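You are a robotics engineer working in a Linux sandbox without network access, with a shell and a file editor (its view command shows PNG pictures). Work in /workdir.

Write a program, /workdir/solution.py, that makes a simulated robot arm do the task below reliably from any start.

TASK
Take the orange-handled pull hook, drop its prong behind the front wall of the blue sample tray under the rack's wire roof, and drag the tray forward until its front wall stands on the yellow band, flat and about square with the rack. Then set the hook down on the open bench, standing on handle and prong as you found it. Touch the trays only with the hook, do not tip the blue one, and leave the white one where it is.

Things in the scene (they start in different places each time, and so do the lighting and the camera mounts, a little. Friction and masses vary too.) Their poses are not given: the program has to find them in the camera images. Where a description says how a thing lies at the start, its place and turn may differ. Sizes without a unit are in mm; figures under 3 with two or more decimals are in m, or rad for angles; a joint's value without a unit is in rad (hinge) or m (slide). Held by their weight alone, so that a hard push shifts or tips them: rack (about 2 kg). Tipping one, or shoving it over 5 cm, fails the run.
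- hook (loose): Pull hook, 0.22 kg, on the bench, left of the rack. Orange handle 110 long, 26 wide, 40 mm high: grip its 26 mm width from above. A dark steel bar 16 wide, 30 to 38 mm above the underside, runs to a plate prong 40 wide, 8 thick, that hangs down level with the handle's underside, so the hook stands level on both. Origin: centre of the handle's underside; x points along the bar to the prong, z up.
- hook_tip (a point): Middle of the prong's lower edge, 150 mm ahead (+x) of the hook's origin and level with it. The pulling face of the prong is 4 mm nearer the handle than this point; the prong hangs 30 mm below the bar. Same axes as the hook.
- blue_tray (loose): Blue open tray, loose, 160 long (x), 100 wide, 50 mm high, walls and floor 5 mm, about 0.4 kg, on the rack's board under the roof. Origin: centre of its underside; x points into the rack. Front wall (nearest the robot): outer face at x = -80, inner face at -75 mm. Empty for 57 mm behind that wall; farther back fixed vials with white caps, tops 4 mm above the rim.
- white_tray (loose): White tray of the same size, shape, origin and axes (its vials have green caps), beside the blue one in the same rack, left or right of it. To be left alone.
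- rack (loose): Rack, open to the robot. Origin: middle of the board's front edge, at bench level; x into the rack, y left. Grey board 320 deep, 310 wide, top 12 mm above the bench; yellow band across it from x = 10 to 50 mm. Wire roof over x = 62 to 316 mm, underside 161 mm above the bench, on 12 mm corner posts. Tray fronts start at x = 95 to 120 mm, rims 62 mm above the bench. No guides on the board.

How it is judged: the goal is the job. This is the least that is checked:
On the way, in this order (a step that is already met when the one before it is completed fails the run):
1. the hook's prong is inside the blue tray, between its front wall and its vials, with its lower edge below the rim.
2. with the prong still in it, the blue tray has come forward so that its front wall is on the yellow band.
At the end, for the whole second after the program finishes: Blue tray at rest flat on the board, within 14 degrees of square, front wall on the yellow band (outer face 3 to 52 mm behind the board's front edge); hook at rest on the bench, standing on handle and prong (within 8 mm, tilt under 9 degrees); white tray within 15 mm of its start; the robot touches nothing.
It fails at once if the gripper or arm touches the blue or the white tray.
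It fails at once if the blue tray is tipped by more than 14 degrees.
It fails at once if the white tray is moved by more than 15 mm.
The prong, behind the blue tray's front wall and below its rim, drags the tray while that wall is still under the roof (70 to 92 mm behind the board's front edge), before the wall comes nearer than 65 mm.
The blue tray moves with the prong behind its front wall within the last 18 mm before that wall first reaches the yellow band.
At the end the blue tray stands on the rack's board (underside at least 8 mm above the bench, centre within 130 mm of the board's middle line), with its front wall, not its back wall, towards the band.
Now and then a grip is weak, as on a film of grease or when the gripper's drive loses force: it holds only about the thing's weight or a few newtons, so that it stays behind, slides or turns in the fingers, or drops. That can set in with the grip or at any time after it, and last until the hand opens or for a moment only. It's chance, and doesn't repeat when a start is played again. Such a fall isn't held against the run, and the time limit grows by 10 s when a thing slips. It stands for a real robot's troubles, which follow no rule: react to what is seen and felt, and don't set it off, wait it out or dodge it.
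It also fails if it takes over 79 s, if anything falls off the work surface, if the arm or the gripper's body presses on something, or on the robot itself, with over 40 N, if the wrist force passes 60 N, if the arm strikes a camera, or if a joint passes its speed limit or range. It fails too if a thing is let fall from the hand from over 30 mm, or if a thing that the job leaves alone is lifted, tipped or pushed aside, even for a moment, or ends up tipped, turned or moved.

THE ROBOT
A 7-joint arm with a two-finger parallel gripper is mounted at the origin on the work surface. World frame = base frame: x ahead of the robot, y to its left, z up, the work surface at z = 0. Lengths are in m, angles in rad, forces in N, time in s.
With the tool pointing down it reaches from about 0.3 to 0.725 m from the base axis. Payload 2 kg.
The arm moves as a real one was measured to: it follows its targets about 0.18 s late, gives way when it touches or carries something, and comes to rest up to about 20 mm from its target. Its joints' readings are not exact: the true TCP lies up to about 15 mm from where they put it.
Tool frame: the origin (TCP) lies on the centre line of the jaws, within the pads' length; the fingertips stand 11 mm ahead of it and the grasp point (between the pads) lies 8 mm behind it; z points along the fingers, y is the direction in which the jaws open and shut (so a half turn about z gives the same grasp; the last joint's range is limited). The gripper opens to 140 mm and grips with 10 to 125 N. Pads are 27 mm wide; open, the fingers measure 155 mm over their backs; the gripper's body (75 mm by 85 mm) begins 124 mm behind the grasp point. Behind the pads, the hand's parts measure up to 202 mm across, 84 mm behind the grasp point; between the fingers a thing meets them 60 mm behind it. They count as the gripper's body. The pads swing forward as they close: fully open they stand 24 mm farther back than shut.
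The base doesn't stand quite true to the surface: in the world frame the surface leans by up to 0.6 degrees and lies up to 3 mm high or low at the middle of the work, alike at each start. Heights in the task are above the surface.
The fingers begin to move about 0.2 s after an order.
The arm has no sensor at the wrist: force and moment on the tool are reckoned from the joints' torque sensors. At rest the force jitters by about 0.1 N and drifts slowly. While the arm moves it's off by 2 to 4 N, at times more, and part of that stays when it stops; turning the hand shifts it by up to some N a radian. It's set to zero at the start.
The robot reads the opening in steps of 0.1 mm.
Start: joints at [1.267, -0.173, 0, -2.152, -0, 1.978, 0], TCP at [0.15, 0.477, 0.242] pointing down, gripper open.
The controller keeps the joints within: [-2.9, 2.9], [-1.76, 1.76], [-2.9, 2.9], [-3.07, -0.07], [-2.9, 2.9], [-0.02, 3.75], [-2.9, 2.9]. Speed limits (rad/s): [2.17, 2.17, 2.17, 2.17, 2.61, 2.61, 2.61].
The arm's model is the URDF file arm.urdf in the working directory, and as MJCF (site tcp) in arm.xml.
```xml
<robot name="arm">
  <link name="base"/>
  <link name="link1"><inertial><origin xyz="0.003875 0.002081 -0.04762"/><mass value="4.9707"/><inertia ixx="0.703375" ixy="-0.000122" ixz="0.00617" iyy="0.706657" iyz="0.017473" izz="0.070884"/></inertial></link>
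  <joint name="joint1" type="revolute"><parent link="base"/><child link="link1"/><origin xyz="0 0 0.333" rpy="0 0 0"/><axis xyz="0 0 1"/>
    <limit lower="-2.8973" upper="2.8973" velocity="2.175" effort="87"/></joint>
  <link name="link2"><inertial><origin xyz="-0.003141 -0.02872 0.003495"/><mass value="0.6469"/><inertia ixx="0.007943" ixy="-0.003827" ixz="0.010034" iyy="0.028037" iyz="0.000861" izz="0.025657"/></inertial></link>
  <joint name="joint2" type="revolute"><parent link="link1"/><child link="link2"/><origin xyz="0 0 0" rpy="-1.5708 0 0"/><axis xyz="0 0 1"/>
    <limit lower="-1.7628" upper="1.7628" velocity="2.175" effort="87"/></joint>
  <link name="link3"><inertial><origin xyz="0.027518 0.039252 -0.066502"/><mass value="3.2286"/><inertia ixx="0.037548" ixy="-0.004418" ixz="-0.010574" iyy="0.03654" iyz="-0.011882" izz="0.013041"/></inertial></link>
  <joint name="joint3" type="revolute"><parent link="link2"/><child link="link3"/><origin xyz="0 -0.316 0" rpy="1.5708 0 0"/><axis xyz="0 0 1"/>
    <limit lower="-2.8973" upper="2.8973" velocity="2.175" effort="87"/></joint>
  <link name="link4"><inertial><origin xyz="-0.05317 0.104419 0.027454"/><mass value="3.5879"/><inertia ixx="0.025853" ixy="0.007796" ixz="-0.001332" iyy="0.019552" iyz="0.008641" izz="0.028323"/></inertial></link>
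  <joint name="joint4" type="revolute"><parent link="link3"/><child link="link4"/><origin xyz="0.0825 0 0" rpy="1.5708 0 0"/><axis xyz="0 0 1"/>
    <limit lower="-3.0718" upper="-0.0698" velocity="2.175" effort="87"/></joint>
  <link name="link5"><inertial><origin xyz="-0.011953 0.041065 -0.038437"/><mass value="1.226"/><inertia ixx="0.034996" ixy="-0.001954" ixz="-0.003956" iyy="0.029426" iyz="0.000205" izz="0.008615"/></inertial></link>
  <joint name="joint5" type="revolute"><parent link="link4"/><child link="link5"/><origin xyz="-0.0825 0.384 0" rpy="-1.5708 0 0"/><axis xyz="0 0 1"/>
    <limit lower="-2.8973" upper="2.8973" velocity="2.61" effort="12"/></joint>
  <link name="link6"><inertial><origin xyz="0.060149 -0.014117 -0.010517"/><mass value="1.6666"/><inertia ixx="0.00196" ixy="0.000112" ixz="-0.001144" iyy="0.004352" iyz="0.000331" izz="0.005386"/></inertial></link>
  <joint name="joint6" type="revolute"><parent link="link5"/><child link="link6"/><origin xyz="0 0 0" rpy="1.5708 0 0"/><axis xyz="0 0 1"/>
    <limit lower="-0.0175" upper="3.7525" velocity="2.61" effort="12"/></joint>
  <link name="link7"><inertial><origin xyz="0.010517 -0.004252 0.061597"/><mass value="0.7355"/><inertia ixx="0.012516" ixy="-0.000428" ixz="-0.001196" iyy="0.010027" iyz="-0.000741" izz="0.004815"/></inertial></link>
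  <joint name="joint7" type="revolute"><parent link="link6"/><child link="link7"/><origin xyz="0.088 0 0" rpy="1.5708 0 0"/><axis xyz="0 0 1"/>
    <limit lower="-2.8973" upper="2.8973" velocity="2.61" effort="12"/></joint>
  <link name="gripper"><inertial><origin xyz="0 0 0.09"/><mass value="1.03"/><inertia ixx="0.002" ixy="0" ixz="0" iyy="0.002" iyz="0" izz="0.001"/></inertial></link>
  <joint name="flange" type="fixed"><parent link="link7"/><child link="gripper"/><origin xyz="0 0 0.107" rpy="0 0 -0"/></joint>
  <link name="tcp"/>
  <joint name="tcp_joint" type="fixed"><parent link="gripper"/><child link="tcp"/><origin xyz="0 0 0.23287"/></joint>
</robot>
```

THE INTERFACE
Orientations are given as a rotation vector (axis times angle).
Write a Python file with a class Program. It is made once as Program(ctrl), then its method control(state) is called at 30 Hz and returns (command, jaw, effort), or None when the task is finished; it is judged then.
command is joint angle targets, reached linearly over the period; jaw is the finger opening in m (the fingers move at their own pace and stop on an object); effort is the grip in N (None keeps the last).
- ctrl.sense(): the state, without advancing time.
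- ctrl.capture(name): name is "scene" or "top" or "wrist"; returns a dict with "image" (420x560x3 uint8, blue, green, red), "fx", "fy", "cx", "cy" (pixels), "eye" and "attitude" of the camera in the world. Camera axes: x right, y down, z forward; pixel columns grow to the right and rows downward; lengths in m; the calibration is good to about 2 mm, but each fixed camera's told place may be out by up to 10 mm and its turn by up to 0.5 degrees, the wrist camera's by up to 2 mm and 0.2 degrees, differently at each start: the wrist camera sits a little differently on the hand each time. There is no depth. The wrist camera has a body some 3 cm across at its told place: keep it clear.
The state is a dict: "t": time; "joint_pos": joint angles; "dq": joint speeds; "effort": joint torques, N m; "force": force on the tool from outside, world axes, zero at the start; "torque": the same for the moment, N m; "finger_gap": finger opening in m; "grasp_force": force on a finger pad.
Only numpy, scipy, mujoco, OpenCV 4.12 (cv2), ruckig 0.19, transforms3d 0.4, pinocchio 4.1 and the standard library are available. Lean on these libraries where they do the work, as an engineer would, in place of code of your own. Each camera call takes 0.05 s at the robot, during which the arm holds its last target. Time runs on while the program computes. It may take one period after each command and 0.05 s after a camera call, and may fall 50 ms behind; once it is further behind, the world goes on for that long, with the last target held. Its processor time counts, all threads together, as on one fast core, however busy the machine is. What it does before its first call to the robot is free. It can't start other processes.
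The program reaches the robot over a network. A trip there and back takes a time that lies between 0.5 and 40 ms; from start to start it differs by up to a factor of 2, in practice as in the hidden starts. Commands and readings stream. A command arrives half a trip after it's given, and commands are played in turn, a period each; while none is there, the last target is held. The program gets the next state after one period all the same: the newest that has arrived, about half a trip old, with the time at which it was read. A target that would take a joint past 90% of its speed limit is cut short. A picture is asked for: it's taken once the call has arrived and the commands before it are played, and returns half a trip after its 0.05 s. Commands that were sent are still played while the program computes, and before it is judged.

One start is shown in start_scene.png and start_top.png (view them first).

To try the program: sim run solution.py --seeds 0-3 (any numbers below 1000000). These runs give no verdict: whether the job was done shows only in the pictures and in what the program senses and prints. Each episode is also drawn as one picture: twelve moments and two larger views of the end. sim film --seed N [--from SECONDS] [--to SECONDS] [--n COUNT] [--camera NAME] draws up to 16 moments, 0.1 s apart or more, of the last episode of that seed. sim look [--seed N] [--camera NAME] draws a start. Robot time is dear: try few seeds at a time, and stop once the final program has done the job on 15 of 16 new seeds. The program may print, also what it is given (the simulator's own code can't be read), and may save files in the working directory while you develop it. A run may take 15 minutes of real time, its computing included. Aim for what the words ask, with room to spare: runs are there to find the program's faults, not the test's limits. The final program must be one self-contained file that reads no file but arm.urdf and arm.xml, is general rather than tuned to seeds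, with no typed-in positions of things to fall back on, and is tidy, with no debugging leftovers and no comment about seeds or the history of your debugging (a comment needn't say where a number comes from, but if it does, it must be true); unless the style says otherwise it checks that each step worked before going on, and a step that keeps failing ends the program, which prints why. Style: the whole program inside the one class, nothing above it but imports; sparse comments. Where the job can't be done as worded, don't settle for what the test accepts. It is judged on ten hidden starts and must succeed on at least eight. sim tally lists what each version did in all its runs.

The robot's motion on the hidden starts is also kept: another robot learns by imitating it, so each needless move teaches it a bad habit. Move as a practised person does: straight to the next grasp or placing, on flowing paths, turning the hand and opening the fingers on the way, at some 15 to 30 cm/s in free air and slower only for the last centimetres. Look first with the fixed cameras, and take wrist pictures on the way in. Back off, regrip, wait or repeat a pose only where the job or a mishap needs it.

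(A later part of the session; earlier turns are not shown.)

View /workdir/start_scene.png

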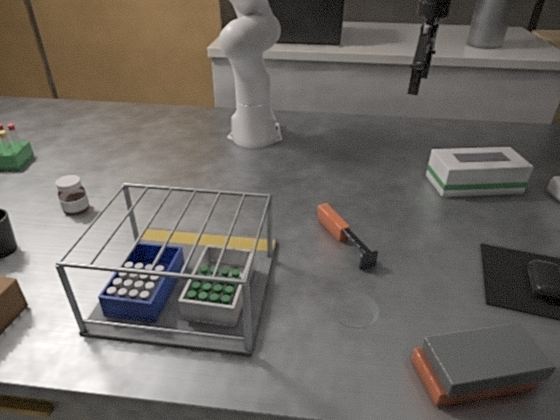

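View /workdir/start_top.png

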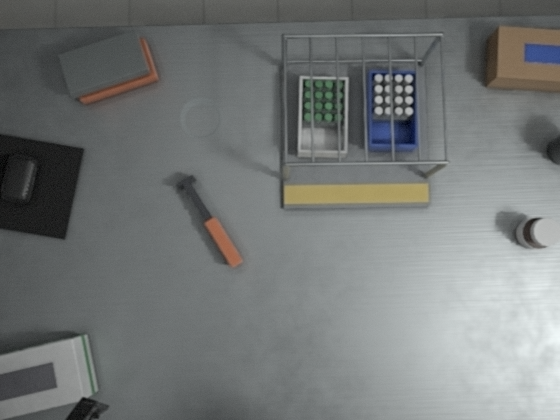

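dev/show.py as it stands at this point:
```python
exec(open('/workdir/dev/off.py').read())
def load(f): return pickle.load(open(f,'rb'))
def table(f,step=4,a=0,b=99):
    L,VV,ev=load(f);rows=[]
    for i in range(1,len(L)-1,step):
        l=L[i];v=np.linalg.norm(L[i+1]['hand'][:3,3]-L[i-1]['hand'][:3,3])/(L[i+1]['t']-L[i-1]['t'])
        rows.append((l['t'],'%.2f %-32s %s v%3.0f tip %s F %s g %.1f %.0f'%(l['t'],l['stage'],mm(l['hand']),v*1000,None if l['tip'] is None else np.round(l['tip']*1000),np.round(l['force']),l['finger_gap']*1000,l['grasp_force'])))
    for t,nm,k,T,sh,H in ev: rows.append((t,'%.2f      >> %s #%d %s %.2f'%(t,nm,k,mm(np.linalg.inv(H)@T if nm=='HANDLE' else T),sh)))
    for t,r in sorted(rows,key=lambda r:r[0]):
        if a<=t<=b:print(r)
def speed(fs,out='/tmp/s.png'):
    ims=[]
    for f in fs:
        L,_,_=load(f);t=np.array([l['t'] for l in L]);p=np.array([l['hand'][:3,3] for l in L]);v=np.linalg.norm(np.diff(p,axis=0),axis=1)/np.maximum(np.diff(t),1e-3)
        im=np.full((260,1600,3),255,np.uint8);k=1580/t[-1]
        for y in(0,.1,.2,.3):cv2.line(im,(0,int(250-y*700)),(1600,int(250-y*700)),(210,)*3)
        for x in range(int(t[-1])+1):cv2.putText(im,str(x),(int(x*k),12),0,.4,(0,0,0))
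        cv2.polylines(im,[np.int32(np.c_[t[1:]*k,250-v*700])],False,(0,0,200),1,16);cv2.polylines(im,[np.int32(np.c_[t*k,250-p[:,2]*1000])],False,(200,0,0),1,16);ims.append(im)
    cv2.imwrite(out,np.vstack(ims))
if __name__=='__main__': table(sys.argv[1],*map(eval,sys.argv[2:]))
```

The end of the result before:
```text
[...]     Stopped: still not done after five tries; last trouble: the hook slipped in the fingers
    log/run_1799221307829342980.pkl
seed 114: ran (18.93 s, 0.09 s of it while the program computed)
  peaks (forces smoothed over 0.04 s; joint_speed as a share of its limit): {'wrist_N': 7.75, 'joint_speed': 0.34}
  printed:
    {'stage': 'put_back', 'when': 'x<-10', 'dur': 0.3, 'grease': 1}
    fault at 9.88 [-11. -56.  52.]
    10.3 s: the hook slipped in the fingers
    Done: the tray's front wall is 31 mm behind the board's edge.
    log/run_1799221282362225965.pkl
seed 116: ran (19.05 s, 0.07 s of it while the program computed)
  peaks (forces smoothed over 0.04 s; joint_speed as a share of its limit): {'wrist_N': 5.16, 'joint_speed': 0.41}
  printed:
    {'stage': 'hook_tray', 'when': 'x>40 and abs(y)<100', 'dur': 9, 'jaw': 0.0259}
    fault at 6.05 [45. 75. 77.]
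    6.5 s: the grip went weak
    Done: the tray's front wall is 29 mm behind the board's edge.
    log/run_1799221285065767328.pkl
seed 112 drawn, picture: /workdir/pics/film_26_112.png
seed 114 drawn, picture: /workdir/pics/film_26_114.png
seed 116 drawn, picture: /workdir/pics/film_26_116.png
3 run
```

```bash
cd /workdir; python dev/show.py log/run_1799221307829342980.pkl 6 8.3 27; python dev/show.py log/run_1799221282362225965.pkl 6 9.8 16
```

View /workdir/pics/film_26_112.png

```text
8.33      >> BAND #13 [546.6  -3.2   5.4  -5.   -0.2  -0.2] 0.96
8.40 pull_tray/carry/carry/travel     [455.1 -70.9  72.   -5.1   0.2  -0.2] v 74 tip [ 39. -75.  45.] F [ 1. -0. -1.] g 23.6 72
8.60 pull_tray/wait                   [443.4 -70.3  72.7  -5.2   0.1  -0.2] v 55 tip [ 27. -75.  46.] F [ 2. -1. -1.] g 23.6 72
8.80 pull_tray/wait                   [431.7 -69.3  73.   -5.1   0.1  -0.1] v 61 tip [ 15. -75.  46.] F [-1. -2. -1.] g 23.6 72
9.00 settle_hook/touch_down/wait      [420.9 -67.5  73.2  -5.1   0.1  -0.1] v 35 tip None F [ 2. -2. -2.] g 23.6 72
9.07      >> TRAY #14 [613.7 -71.   12.   -6.2   0.    0. ] 0.80
9.28 settle_hook/touch_down/wait      [417.2 -66.9  74.2  -5.    0.   -0.2] v  2 tip None F [ 2. -0. -2.] g 23.6 72
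9.47 settle_hook/touch_down/wait      [418.7 -67.8  72.9  -5.   -0.5  -0.2] v 21 tip None F [ 2. -2. -2.] g 23.6 72
9.68 settle_hook/touch_down/wait      [420.7 -68.3  66.8  -5.   -2.2  -0.1] v 45 tip None F [ 1. -2.  1.] g 23.6 72
9.88 settle_hook/touch_down/wait      [418.7 -67.4  56.4  -5.   -4.5  -0.1] v 57 tip None F [ 2. -1. -2.] g 23.6 72
10.07 settle_hook/touch_down/wait      [417.8 -66.9  47.2  -5.   -7.1  -0. ] v 40 tip None F [ 4. -1. -0.] g 23.6 72
10.28 let_go/wait                      [417.  -66.9  40.9  -4.9  -9.1  -0. ] v 17 tip None F [0. 0. 0.] g 23.6 72
10.47 let_go/wait                      [417.3 -67.2  41.2  -5.   -9.8  -0.1] v  2 tip None F [ 1.  0. -1.] g 23.6 72
10.68 let_go/wait                      [419.4 -67.8  42.3  -5.  -10.2  -0.1] v  8 tip None F [ 2. -1. -0.] g 64.7 0
10.88 let_go/wait                      [420.7 -68.2  44.   -5.  -10.5  -0.1] v 34 tip None F [ 1. -0. -0.] g 85.0 0
11.07 let_go/wait                      [423.6 -69.3  56.9  -5.1 -11.   -0.1] v110 tip None F [ 2. -1. -2.] g 85.0 0
11.28 let_go/wait                      [422.8 -67.8  90.4  -5.1 -10.4   0.2] v207 tip None F [ 1. -1. -2.] g 85.0 0
11.47 pick_up/travel                   [422.8 -66.4 122.8  -4.9 -11.4   0.3] v 27 tip None F [ 2. -2.  1.] g 85.0 0
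11.56      >> TRAY #15 [606.8 -70.3  12.   -6.1   0.    0. ] 0.82
11.62      >> HOOK2 #16 [393.5 -65.4  12.9  -4.4   0.    0. ] 0.86
11.62      >> HOOK2 #16 [395.2 -65.7  15.2  -4.8 -10.   -0.1] 0.82
11.62      >> HOOK2 #16 [392.2 -38.1  43.3  -5.2  -9.4  90. ] 0.37
11.62      >> HOOK2 #16 [388.5 -93.4  46.7  -5.2   2.5 -90. ] 0.40
11.62      >> HOOK2 #16 [395.2 -65.6  15.   -4.8 -10.    0.1] 0.82
11.62      >> HOOK2 #16 [397.9 -66.1  22.3  -5.2 -17.2   0.2] 0.66
11.78      >> HOOK2 #17 [395.4 -65.4  14.9  -4.8 -10.    0.1] 0.82
11.78      >> HOOK2 #17 [395.5 -65.5  14.7  -4.7 -10.   -0. ] 0.81
11.91 pick_up/travel                   [413.5 -65.2 114.6  -5.  -10.    0.4] v 26 tip None F [ 2. -2.  2.] g 85.0 0
12.11 pick_up/travel                   [411.2 -65.1 107.1  -5.   -9.7   0.4] v 65 tip None F [ 2. -2.  3.] g 85.0 0
12.32      >> HOOK2 #18 [395.8 -64.5  14.1  -4.7 -10.    0.1] 0.84
12.32      >> HOOK2 #18 [395.8 -64.4  14.1  -4.7 -10.    0.1] 0.85
12.38 pick_up/wait                     [405.8 -65.5  79.7  -4.9 -10.1   0.2] v103 tip None F [-0. -0. -0.] g 85.0 0
12.58 pick_up/wait                     [408.8 -66.9  63.8  -4.8 -10.3  -0. ] v 78 tip None F [ 3. -2.  0.] g 85.0 0
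12.78 pick_up/wait                     [413.1 -68.4  48.9  -4.7 -10.3  -0.1] v 75 tip None F [ 0. -2. -0.] g 85.0 0
12.98 pick_up/wait                     [413.1 -68.5  37.6  -4.7  -9.6  -0.1] v 24 tip None F [ 1. -3.  1.] g 84.1 0
13.18 pick_up/wait                     [415.4 -68.6  38.   -4.7  -9.7  -0.1] v 18 tip None F [ 1. -4. -0.] g 35.5 0
13.33      >> HANDLE #19 [-24.1   1.2 -19.2   0.1  -0.1  -0. ] 1.00
13.47 hook_tray/carry/carry/travel     [416.9 -68.4  39.   -4.7  -9.9  -0.1] v  0 tip [  4. -74.  36.] F [ 1. -3. -2.] g 23.8 69
13.67 hook_tray/carry/carry/travel     [417.1 -67.9  39.1  -4.6  -9.9  -0.1] v  9 tip [  4. -74.  37.] F [ 1. -3. -2.] g 23.8 69
13.88      >> BAND #20 [546.6  -3.2   5.4  -5.   -0.2  -0.2] 0.00
13.94 hook_tray/wait                   [418.9 -64.   48.9  -4.2  -6.4   0.4] v 99 tip [  5. -69.  39.] F [ 1. -3. -3.] g 23.8 69
14.14 pull_tray/carry/carry/travel     [431.4 -64.8  65.9  -4.5  -3.5   0.4] v 92 tip [ 17. -69.  49.] F [ 3. -1. -1.] g 23.8 69
14.34 pull_tray/carry/carry/travel     [440.3 -67.2  73.   -4.9  -1.1   0.3] v 37 tip [ 25. -72.  50.] F [ 1. -2. -1.] g 23.8 69
14.43      >> BAND #21 [547.9  -2.5   5.7  -5.1  -0.1  -0.2] 0.84
14.62 pull_tray/carry/carry/travel     [450.6 -67.6  69.1  -4.8  -0.2   0.4] v 49 tip [ 35. -72.  45.] F [-1. -2. -3.] g 23.8 69
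14.82 pull_tray/carry/carry/travel     [463.2 -67.7  72.3  -4.9  -0.4   0.2] v 74 tip [ 47. -71.  48.] F [ 3. -3. -0.] g 23.8 69
14.97      >> BAND #22 [548.6  -3.5   5.6  -4.9  -0.1  -0.2] 0.92
15.10 pull_tray/wait                   [481.3 -69.1  73.1  -4.9  -0.4   0.2] v 56 tip [ 65. -70.  49.] F [ 2. -3. -2.] g 23.8 69
15.30 pull_tray/wait                   [492.2 -70.7  70.9  -4.9  -0.2   0.2] v 59 tip [ 76. -70.  46.] F [ 0. -1. -3.] g 23.8 69
15.55      >> TRAY #23 [610.6 -71.   12.   -5.4   0.    0. ] 0.89
15.58 settle_hook/touch_down/wait      [505.4 -72.7  72.   -4.8  -0.2   0.1] v 33 tip None F [ 1. -2. -2.] g 23.8 69
15.78 settle_hook/touch_down/wait      [506.7 -73.   72.1  -4.8  -0.2   0.1] v  0 tip None F [ 0.  0. -1.] g 23.8 69
15.98 settle_hook/touch_down/wait      [506.3 -73.4  71.9  -4.9  -0.2   0.1] v 10 tip None F [ 1. -1. -0.] g 23.8 69
16.18 let_go/wait                      [507.9 -74.8  65.1  -5.   -1.7  -0. ] v 55 tip None F [-1. -1.  5.] g 23.8 70
16.38 let_go/wait                      [510.4 -75.   58.4  -5.   -4.8  -0.2] v 17 tip None F [ 0. -1.  5.] g 23.8 70
16.58 let_go/wait                      [506.1 -74.   56.3  -4.9  -4.4  -0.2] v 31 tip None F [ 2. -4.  0.] g 64.8 0
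16.78 let_go/wait                      [505.8 -74.1  64.4  -4.9  -2.7  -0.1] v109 tip None F [ 1. -2.  1.] g 85.0 0
16.98 let_go/wait                      [515.8 -76.1  87.   -5.   -2.2  -0.1] v122 tip None F [ 1. -1. -0.] g 85.0 0
17.18 let_go/wait                      [513.6 -75.8 109.3  -5.   -2.   -0.1] v101 tip None F [ 1. -3. -0.] g 85.0 0
17.32      >> TRAY #24 [621.5 -72.7  12.   -5.2   0.    0. ] 0.80
17.40      >> HOOK2 #25 [474.1 -70.   10.   -4.6   0.    0. ] 0.69
17.40      >> HOOK2 #25 [479.6 -70.9  16.8  -5.1 -10.   -0.2] 0.81
17.40      >> HOOK2 #25 [476.7 -43.6  49.3  -6.2  -0.3  90. ] 0.40
17.40      >> HOOK2 #25 [ 470.4 -102.6   68.8   -6.2   21.7  -90. ] 0.28
17.40      >> HOOK2 #25 [479.8 -70.8  15.6  -5.1 -10.   -0. ] 0.81
17.40      >> HOOK2 #25 [481.9 -71.4  23.   -5.5 -17.2   0.1] 0.79
17.54      >> HOOK2 #26 [479.4 -70.8  18.   -5.1 -10.    0. ] 0.83
17.54      >> HOOK2 #26 [479.5 -70.9  17.8  -5.1 -10.   -0.1] 0.83
17.61 pick_up/travel                   [506.6 -74.6 117.2  -5.   -1.7  -0. ] v 24 tip None F [ 1. -3. -0.] g 85.0 0
17.81 pick_up/travel                   [506.7 -75.4 112.3  -5.1  -2.5  -0.1] v 56 tip None F [ 1. -3.  1.] g 85.0 0
18.06      >> HOOK2 #27 [478.4 -69.8  21.   -4.8 -10.   -0. ] 0.72
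18.06      >> HOOK2 #27 [478.2 -69.8  21.5  -4.8 -10.    0.1] 0.72
18.09 pick_up/travel                   [495.3 -74.   86.   -5.1  -7.8  -0.4] v155 tip None F [ 1. -2. -0.] g 85.0 0
18.29 pick_up/wait                     [483.7 -71.3  70.3  -5.1  -9.2  -0.4] v 38 tip None F [-1. -2. -1.] g 85.0 0
18.49 pick_up/wait                     [493.6 -72.1  67.7  -5.1 -10.5  -0.3] v 63 tip None F [ 1. -3.  1.] g 85.0 0
18.69 pick_up/wait                     [494.2 -71.9  48.8  -5.   -9.7  -0.2] v 98 tip None F [ 1.  0. -0.] g 85.0 0
18.89 pick_up/wait                     [495.2 -72.1  40.8  -5.   -9.4  -0.2] v 34 tip None F [-0. -2.  1.] g 68.9 0
19.09 hook_tray/lift/travel            [501.5 -72.8  45.8  -5.  -10.1  -0.2] v  5 tip [ 84. -72.  45.] F [ 2.  0. -2.] g 23.8 70
19.17      >> HANDLE #28 [-26.2   1.1 -16.9   0.    0.1   0. ] 0.82
19.37 hook_tray/lift/travel            [501.2 -72.6  45.7  -4.9 -10.1  -0.2] v  1 tip [ 84. -72.  44.] F [ 1. -1.  1.] g 23.8 70
19.57 hook_tray/lift/travel/glance     [501.3 -72.5  47.8  -4.9  -9.7  -0.1] v 33 tip [ 84. -72.  46.] F [ 2. -2. -5.] g 23.8 70
19.68      >> BAND #29 [548.7  -1.7   4.8  -4.8  -0.2  -0.2] 1.00
19.85 hook_tray/carry/carry/travel     [501.7 -69.7  76.2  -4.7  -5.3   0.3] v140 tip [ 84. -71.  65.] F [-0. -2. -3.] g 23.8 70
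20.05 hook_tray/wait                   [502.4 -68.6 103.4  -4.6  -2.1   0.7] v 94 tip [ 84. -69.  86.] F [ 4. -2. -0.] g 23.8 70
20.23      >> BAND #30 [547.8  -4.    3.3  -5.1  -0.2  -0.2] 0.95
20.32 hook_tray/carry/carry/travel     [480.2 -69.4 103.5  -4.5  -0.1   0.5] v127 tip [ 63. -69.  83.] F [ 2. -2. -2.] g 23.8 70
20.52 hook_tray/carry/carry/travel     [456.  -66.3 100.4  -4.5   0.7   0.5] v107 tip [ 38. -68.  78.] F [ 2. -1. -1.] g 23.8 70
20.73 pull_tray/carry/carry/travel     [446.4 -65.7  96.4  -4.8   0.5   0.4] v 40 tip [ 28. -69.  75.] F [ 2. -2. -2.] g 23.8 70
20.88      >> BAND #31 [549.1  -2.3   3.6  -5.1  -0.2  -0.2] 0.85
21.01 pull_tray/carry/carry/travel     [450.8 -68.5  78.1  -4.9  -0.2   0.2] v 76 tip [ 32. -73.  57.] F [-1. -2. -1.] g 23.8 70
21.21 pull_tray/carry/carry/travel     [453.9 -69.2  67.7  -5.    0.1   0.2] v 34 tip [ 35. -74.  46.] F [ 1. -1. -3.] g 23.8 70
21.38      >> BAND #32 [549.8  -1.8   4.2  -5.   -0.2  -0.2] 0.95
21.48 pull_tray/carry/carry/travel     [474.2 -72.4  71.1  -5.1  -0.8   0. ] v 91 tip [ 55. -76.  51.] F [ 1. -3. -1.] g 23.8 70
21.68 pull_tray/wait                   [488.7 -73.5  70.7  -5.1  -1.1  -0. ] v 60 tip [ 70. -76.  51.] F [ 0. -2. -1.] g 23.8 70
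21.88 pull_tray/wait                   [499.  -73.7  67.3  -5.   -0.6  -0. ] v 55 tip [ 80. -75.  47.] F [ 2.  0. -3.] g 23.8 70
22.03      >> TRAY #33 [621.6 -72.9  12.   -5.    0.    0. ] 0.86
22.17 settle_hook/touch_down/wait      [511.1 -75.4  70.   -5.1  -0.9  -0.1] v 10 tip None F [ 2. -3. -1.] g 23.8 70
22.37 settle_hook/touch_down/wait      [510.1 -75.3  69.7  -5.   -0.8  -0.1] v 11 tip None F [ 1. -3. -4.] g 23.8 70
22.57 settle_hook/touch_down/wait      [507.8 -75.   65.9  -5.   -0.9  -0.1] v 37 tip None F [ 1. -1. -1.] g 23.8 70
22.77 settle_hook/touch_down/wait      [510.6 -75.4  54.7  -5.   -3.5  -0.2] v 71 tip None F [ 2. -2. -2.] g 23.8 70
22.97 let_go/wait                      [510.8 -75.4  50.1  -5.   -6.5  -0.4] v  8 tip None F [-1. -1.  4.] g 23.8 71
23.17 let_go/wait                      [506.9 -74.8  47.8  -5.   -6.8  -0.4] v 17 tip None F [ 3. -2.  0.] g 48.2 0
23.37 let_go/wait                      [506.8 -74.8  48.4  -5.   -6.3  -0.4] v 42 tip None F [ 0. -2. -1.] g 85.0 0
23.57 let_go/wait                      [515.1 -76.   63.6  -5.   -5.2  -0.3] v109 tip None F [-0. -2. -1.] g 85.0 0
23.77 let_go/wait                      [518.5 -76.5  88.4  -5.   -4.8  -0.3] v144 tip None F [ 3. -2.  0.] g 85.0 0
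23.97 pick_up/travel                   [513.6 -75.8 115.5  -5.   -5.   -0.3] v 35 tip None F [-1. -4.  1.] g 85.0 0
24.04      >> TRAY #34 [622.4 -72.6  12.   -5.3   0.    0. ] 0.84
24.12      >> HOOK2 #35 [479.4 -71.6  11.8  -4.7   0.    0. ] 0.70
24.12      >> HOOK2 #35 [483.5 -72.4  18.2  -5.2 -10.   -0.1] 0.82
24.12      >> HOOK2 #35 [480.9 -45.   47.7  -5.8  -8.2  90. ] 0.45
24.12      >> HOOK2 #35 [ 475.9 -101.1   53.4   -5.8    7.2  -90. ] 0.30
24.12      >> HOOK2 #35 [483.9 -72.2  14.2  -5.2 -10.   -0. ] 0.75
24.12      >> HOOK2 #35 [486.4 -72.8  21.8  -5.6 -17.2   0.1] 0.77
24.31      >> HOOK2 #36 [483.1 -72.3  19.7  -5.2 -10.    0. ] 0.78
24.31      >> HOOK2 #36 [483.1 -72.3  19.8  -5.2 -10.    0.1] 0.79
24.44 pick_up/travel                   [506.  -74.7 115.3  -5.   -4.3  -0.3] v 19 tip None F [ 1. -1.  1.] g 85.0 0
24.64 pick_up/travel                   [509.3 -75.1 107.   -5.   -6.3  -0.4] v 86 tip None F [ 2. -1.  1.] g 85.0 0
24.82      >> HOOK2 #37 [481.5 -71.3  22.7  -5.  -10.   -0. ] 0.74
24.82      >> HOOK2 #37 [481.5 -71.2  22.9  -5.  -10.    0.1] 0.75
24.93 pick_up/wait                     [490.  -71.7  72.4  -5.3  -8.4  -0.3] v112 tip None F [ 1. -0. -2.] g 85.0 0
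25.12 pick_up/wait                     [494.6 -71.9  70.2  -5.3 -10.1  -0.2] v 54 tip None F [ 2. -2.  2.] g 85.0 0
25.32 pick_up/wait                     [498.1 -72.3  60.   -5.2 -10.2  -0.1] v105 tip None F [ 0. -1.  0.] g 85.0 0
25.52 pick_up/wait                     [496.7 -72.3  42.8  -5.2  -9.4  -0.1] v 34 tip None F [ 1. -2. -1.] g 84.1 0
25.73 pick_up/wait                     [503.3 -73.1  45.9  -5.1  -9.9  -0.1] v 46 tip None F [ 1. -3. -1.] g 35.5 0
25.87      >> HANDLE #38 [-26.3   0.8 -18.1   0.1   0.1   0. ] 0.89
26.00 hook_tray/lift/travel            [504.9 -73.3  47.4  -5.1 -10.1  -0.1] v  0 tip [ 87. -75.  46.] F [ 0. -1.  1.] g 23.8 71
26.20 hook_tray/lift/travel            [505.3 -73.4  48.1  -5.1 -10.1  -0.1] v 16 tip [ 87. -75.  47.] F [ 1. -2. -3.] g 25.2 25
26.48 settle_hook/touch_down/wait      [503.2 -71.7  69.2  -5.   -6.2   0.4] v138 tip None F [ 1. -1. -2.] g 23.5 74
26.68 settle_hook/touch_down/wait      [509.3 -72.2  82.4  -5.   -5.9   0.4] v 24 tip None F [ 2. -1. -1.] g 23.5 74
26.88 settle_hook/touch_down/wait      [499.6 -70.8  73.6  -5.   -4.7   0.5] v 83 tip None F [ 2. -2. -2.] g 23.5 74
9.94 put_back/carry/carry/travel      [ 337.1 -114.9   68.2    4.6    0.5    0. ] v188 tip [-18. -51.  41.] F [-3. -1. -4.] g 23.6 71
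10.14 put_back/carry/carry/travel      [329.  -94.6  49.5   6.7  -0.1  -0.1] v165 tip [-25. -25.  23.] F [-2. -2. -2.] g 26.4 0
10.41 let_go/wait                      [332.6 -34.3  47.3  13.9  -0.   -0. ] v233 tip None F [-5. -3. 13.] g 24.6 23
10.61 let_go/wait                      [330.  -13.5  47.9  16.1  -0.2  -0.3] v 12 tip None F [-2.  0. -4.] g 21.8 71
10.81 let_go/wait                      [329.3 -20.6  48.   14.5  -0.4   0.3] v 70 tip None F [-1.  4. -1.] g 64.9 0
11.01 let_go/wait                      [333.5 -32.1  51.3  13.5  -0.8   0.1] v 63 tip None F [-0. -1. -2.] g 85.0 0
11.21 let_go/wait                      [337.7 -32.7  63.9  13.7  -0.7   0.1] v112 tip None F [ 0. -1. -4.] g 85.0 0
11.41 let_go/wait                      [336.7 -32.6  96.   13.8  -0.3   0.2] v180 tip None F [-2. -1. -2.] g 85.0 0
11.64      >> TRAY #20 [ 575.1 -121.2   12.     3.4    0.     0. ] 0.84
11.71      >> HOOK2 #21 [302.5 -22.9   1.5  16.    0.    0. ] 0.90
11.71      >> HOOK2 #21 [307.  -21.3  -0.6  15.  -10.    0.2] 0.83
11.71      >> HOOK2 #21 [294.1   3.8  30.3  15.9 -21.4  90. ] 0.45
11.71      >> HOOK2 #21 [310.2 -50.4  32.3  15.9   5.  -90. ] 0.57
11.71      >> HOOK2 #21 [302.2 -23.3   3.8  16.    0.    0. ] 0.89
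11.74 pick_up/travel/glance            [333.4 -33.7 119.2  13.9  -1.   -0.2] v 21 tip None F [-1. -2.  1.] g 85.0 0
11.84      >> HOOK #22 [302.5 -23.2   6.1  15.9  -0.3   0.1] 0.92
12.01 pick_up/travel                   [328.2 -32.9 112.5  14.    0.    0.2] v 38 tip None F [-1. -1. -1.] g 85.0 0
12.21 pick_up/travel                   [327.4 -27.  103.4  15.    0.2   0.2] v 82 tip None F [0. 1. 1.] g 85.0 0
12.38      >> HOOK #23 [302.8 -22.3   5.7  15.9  -0.3   0.1] 0.92
12.47 pick_up/travel                   [323.1 -19.1  75.4  16.2  -0.1   0.1] v114 tip None F [-2.  2. -2.] g 85.0 0
12.68 pick_up/wait                     [322.3 -18.1  58.   16.2  -0.2   0.1] v 75 tip None F [-3.  1.  1.] g 85.0 0
12.88 pick_up/wait                     [325.7 -17.2  43.   16.2  -0.4  -0. ] v 81 tip None F [-0.  1.  1.] g 85.0 0
13.07 pick_up/wait                     [325.9 -16.2  29.2  16.2  -0.1   0.1] v 46 tip None F [-0. -1. -2.] g 85.0 0
13.28 pick_up/wait                     [325.8 -16.1  26.   16.1  -0.    0.1] v  4 tip None F [-2.  1. -2.] g 58.5 0
13.51      >> HANDLE #24 [-23.4  -0.  -23.    0.   -0.   -0. ] 1.00
13.54 put_back/lift/travel             [327.5 -15.7  27.1  16.1  -0.3   0. ] v  2 tip [-20.  74.   1.] F [-2.  1. -3.] g 23.6 70
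13.74 put_back/carry/carry/travel      [327.4 -15.7  27.1  16.   -0.3   0.1] v  1 tip [-20.  74.   1.] F [-1.  2. -2.] g 23.6 70
13.94 put_back/carry/carry/travel/glance [328.6 -15.3  28.2  16.1  -0.5   0. ] v 33 tip [-18.  75.   3.] F [ 0.  0. -4.] g 23.6 70
14.21 put_back/travel                  [330.5   1.7  41.3  18.3  -0.6  -0.1] v137 tip [-16.  96.  16.] F [-1. -3. -4.] g 23.6 70
14.41 put_back/travel                  [330.8  42.7  47.   23.5  -0.7  -0.7] v269 tip [-16. 148.  22.] F [-0. -1. -3.] g 23.6 70
14.68 put_back/travel                  [330.9 113.4  50.5  30.7  -1.1  -0.9] v225 tip [-16. 233.  27.] F [ 0.  2. -3.] g 23.6 70
14.88 put_back/travel                  [338.9 153.9  49.6  34.3  -0.8  -0.5] v217 tip [ -9. 280.  26.] F [ 0.  1. -4.] g 23.6 70
15.13 put_back/travel                  [348.9 218.1  46.2  39.1  -0.5   0.2] v276 tip [ -0. 352.  22.] F [-0. -4. -3.] g 23.6 70
15.33 put_back/wait                    [351.7 270.5  46.2  43.4  -0.4   0.1] v219 tip [  1. 412.  22.] F [-3. -2. -5.] g 23.6 70
15.53 put_back/touch_down/wait         [362.7 310.3  47.4  46.9  -0.5   0.1] v206 tip None F [-0. -2. -3.] g 23.6 70
15.73 put_back/touch_down/wait         [370.1 347.7  44.7  49.6  -0.6   0.3] v151 tip None F [-1. -0. -4.] g 23.6 70
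15.93 put_back/touch_down/wait         [367.4 356.3  34.4  50.5   0.2   0.4] v 65 tip None F [-0.  1. -3.] g 23.6 70
```

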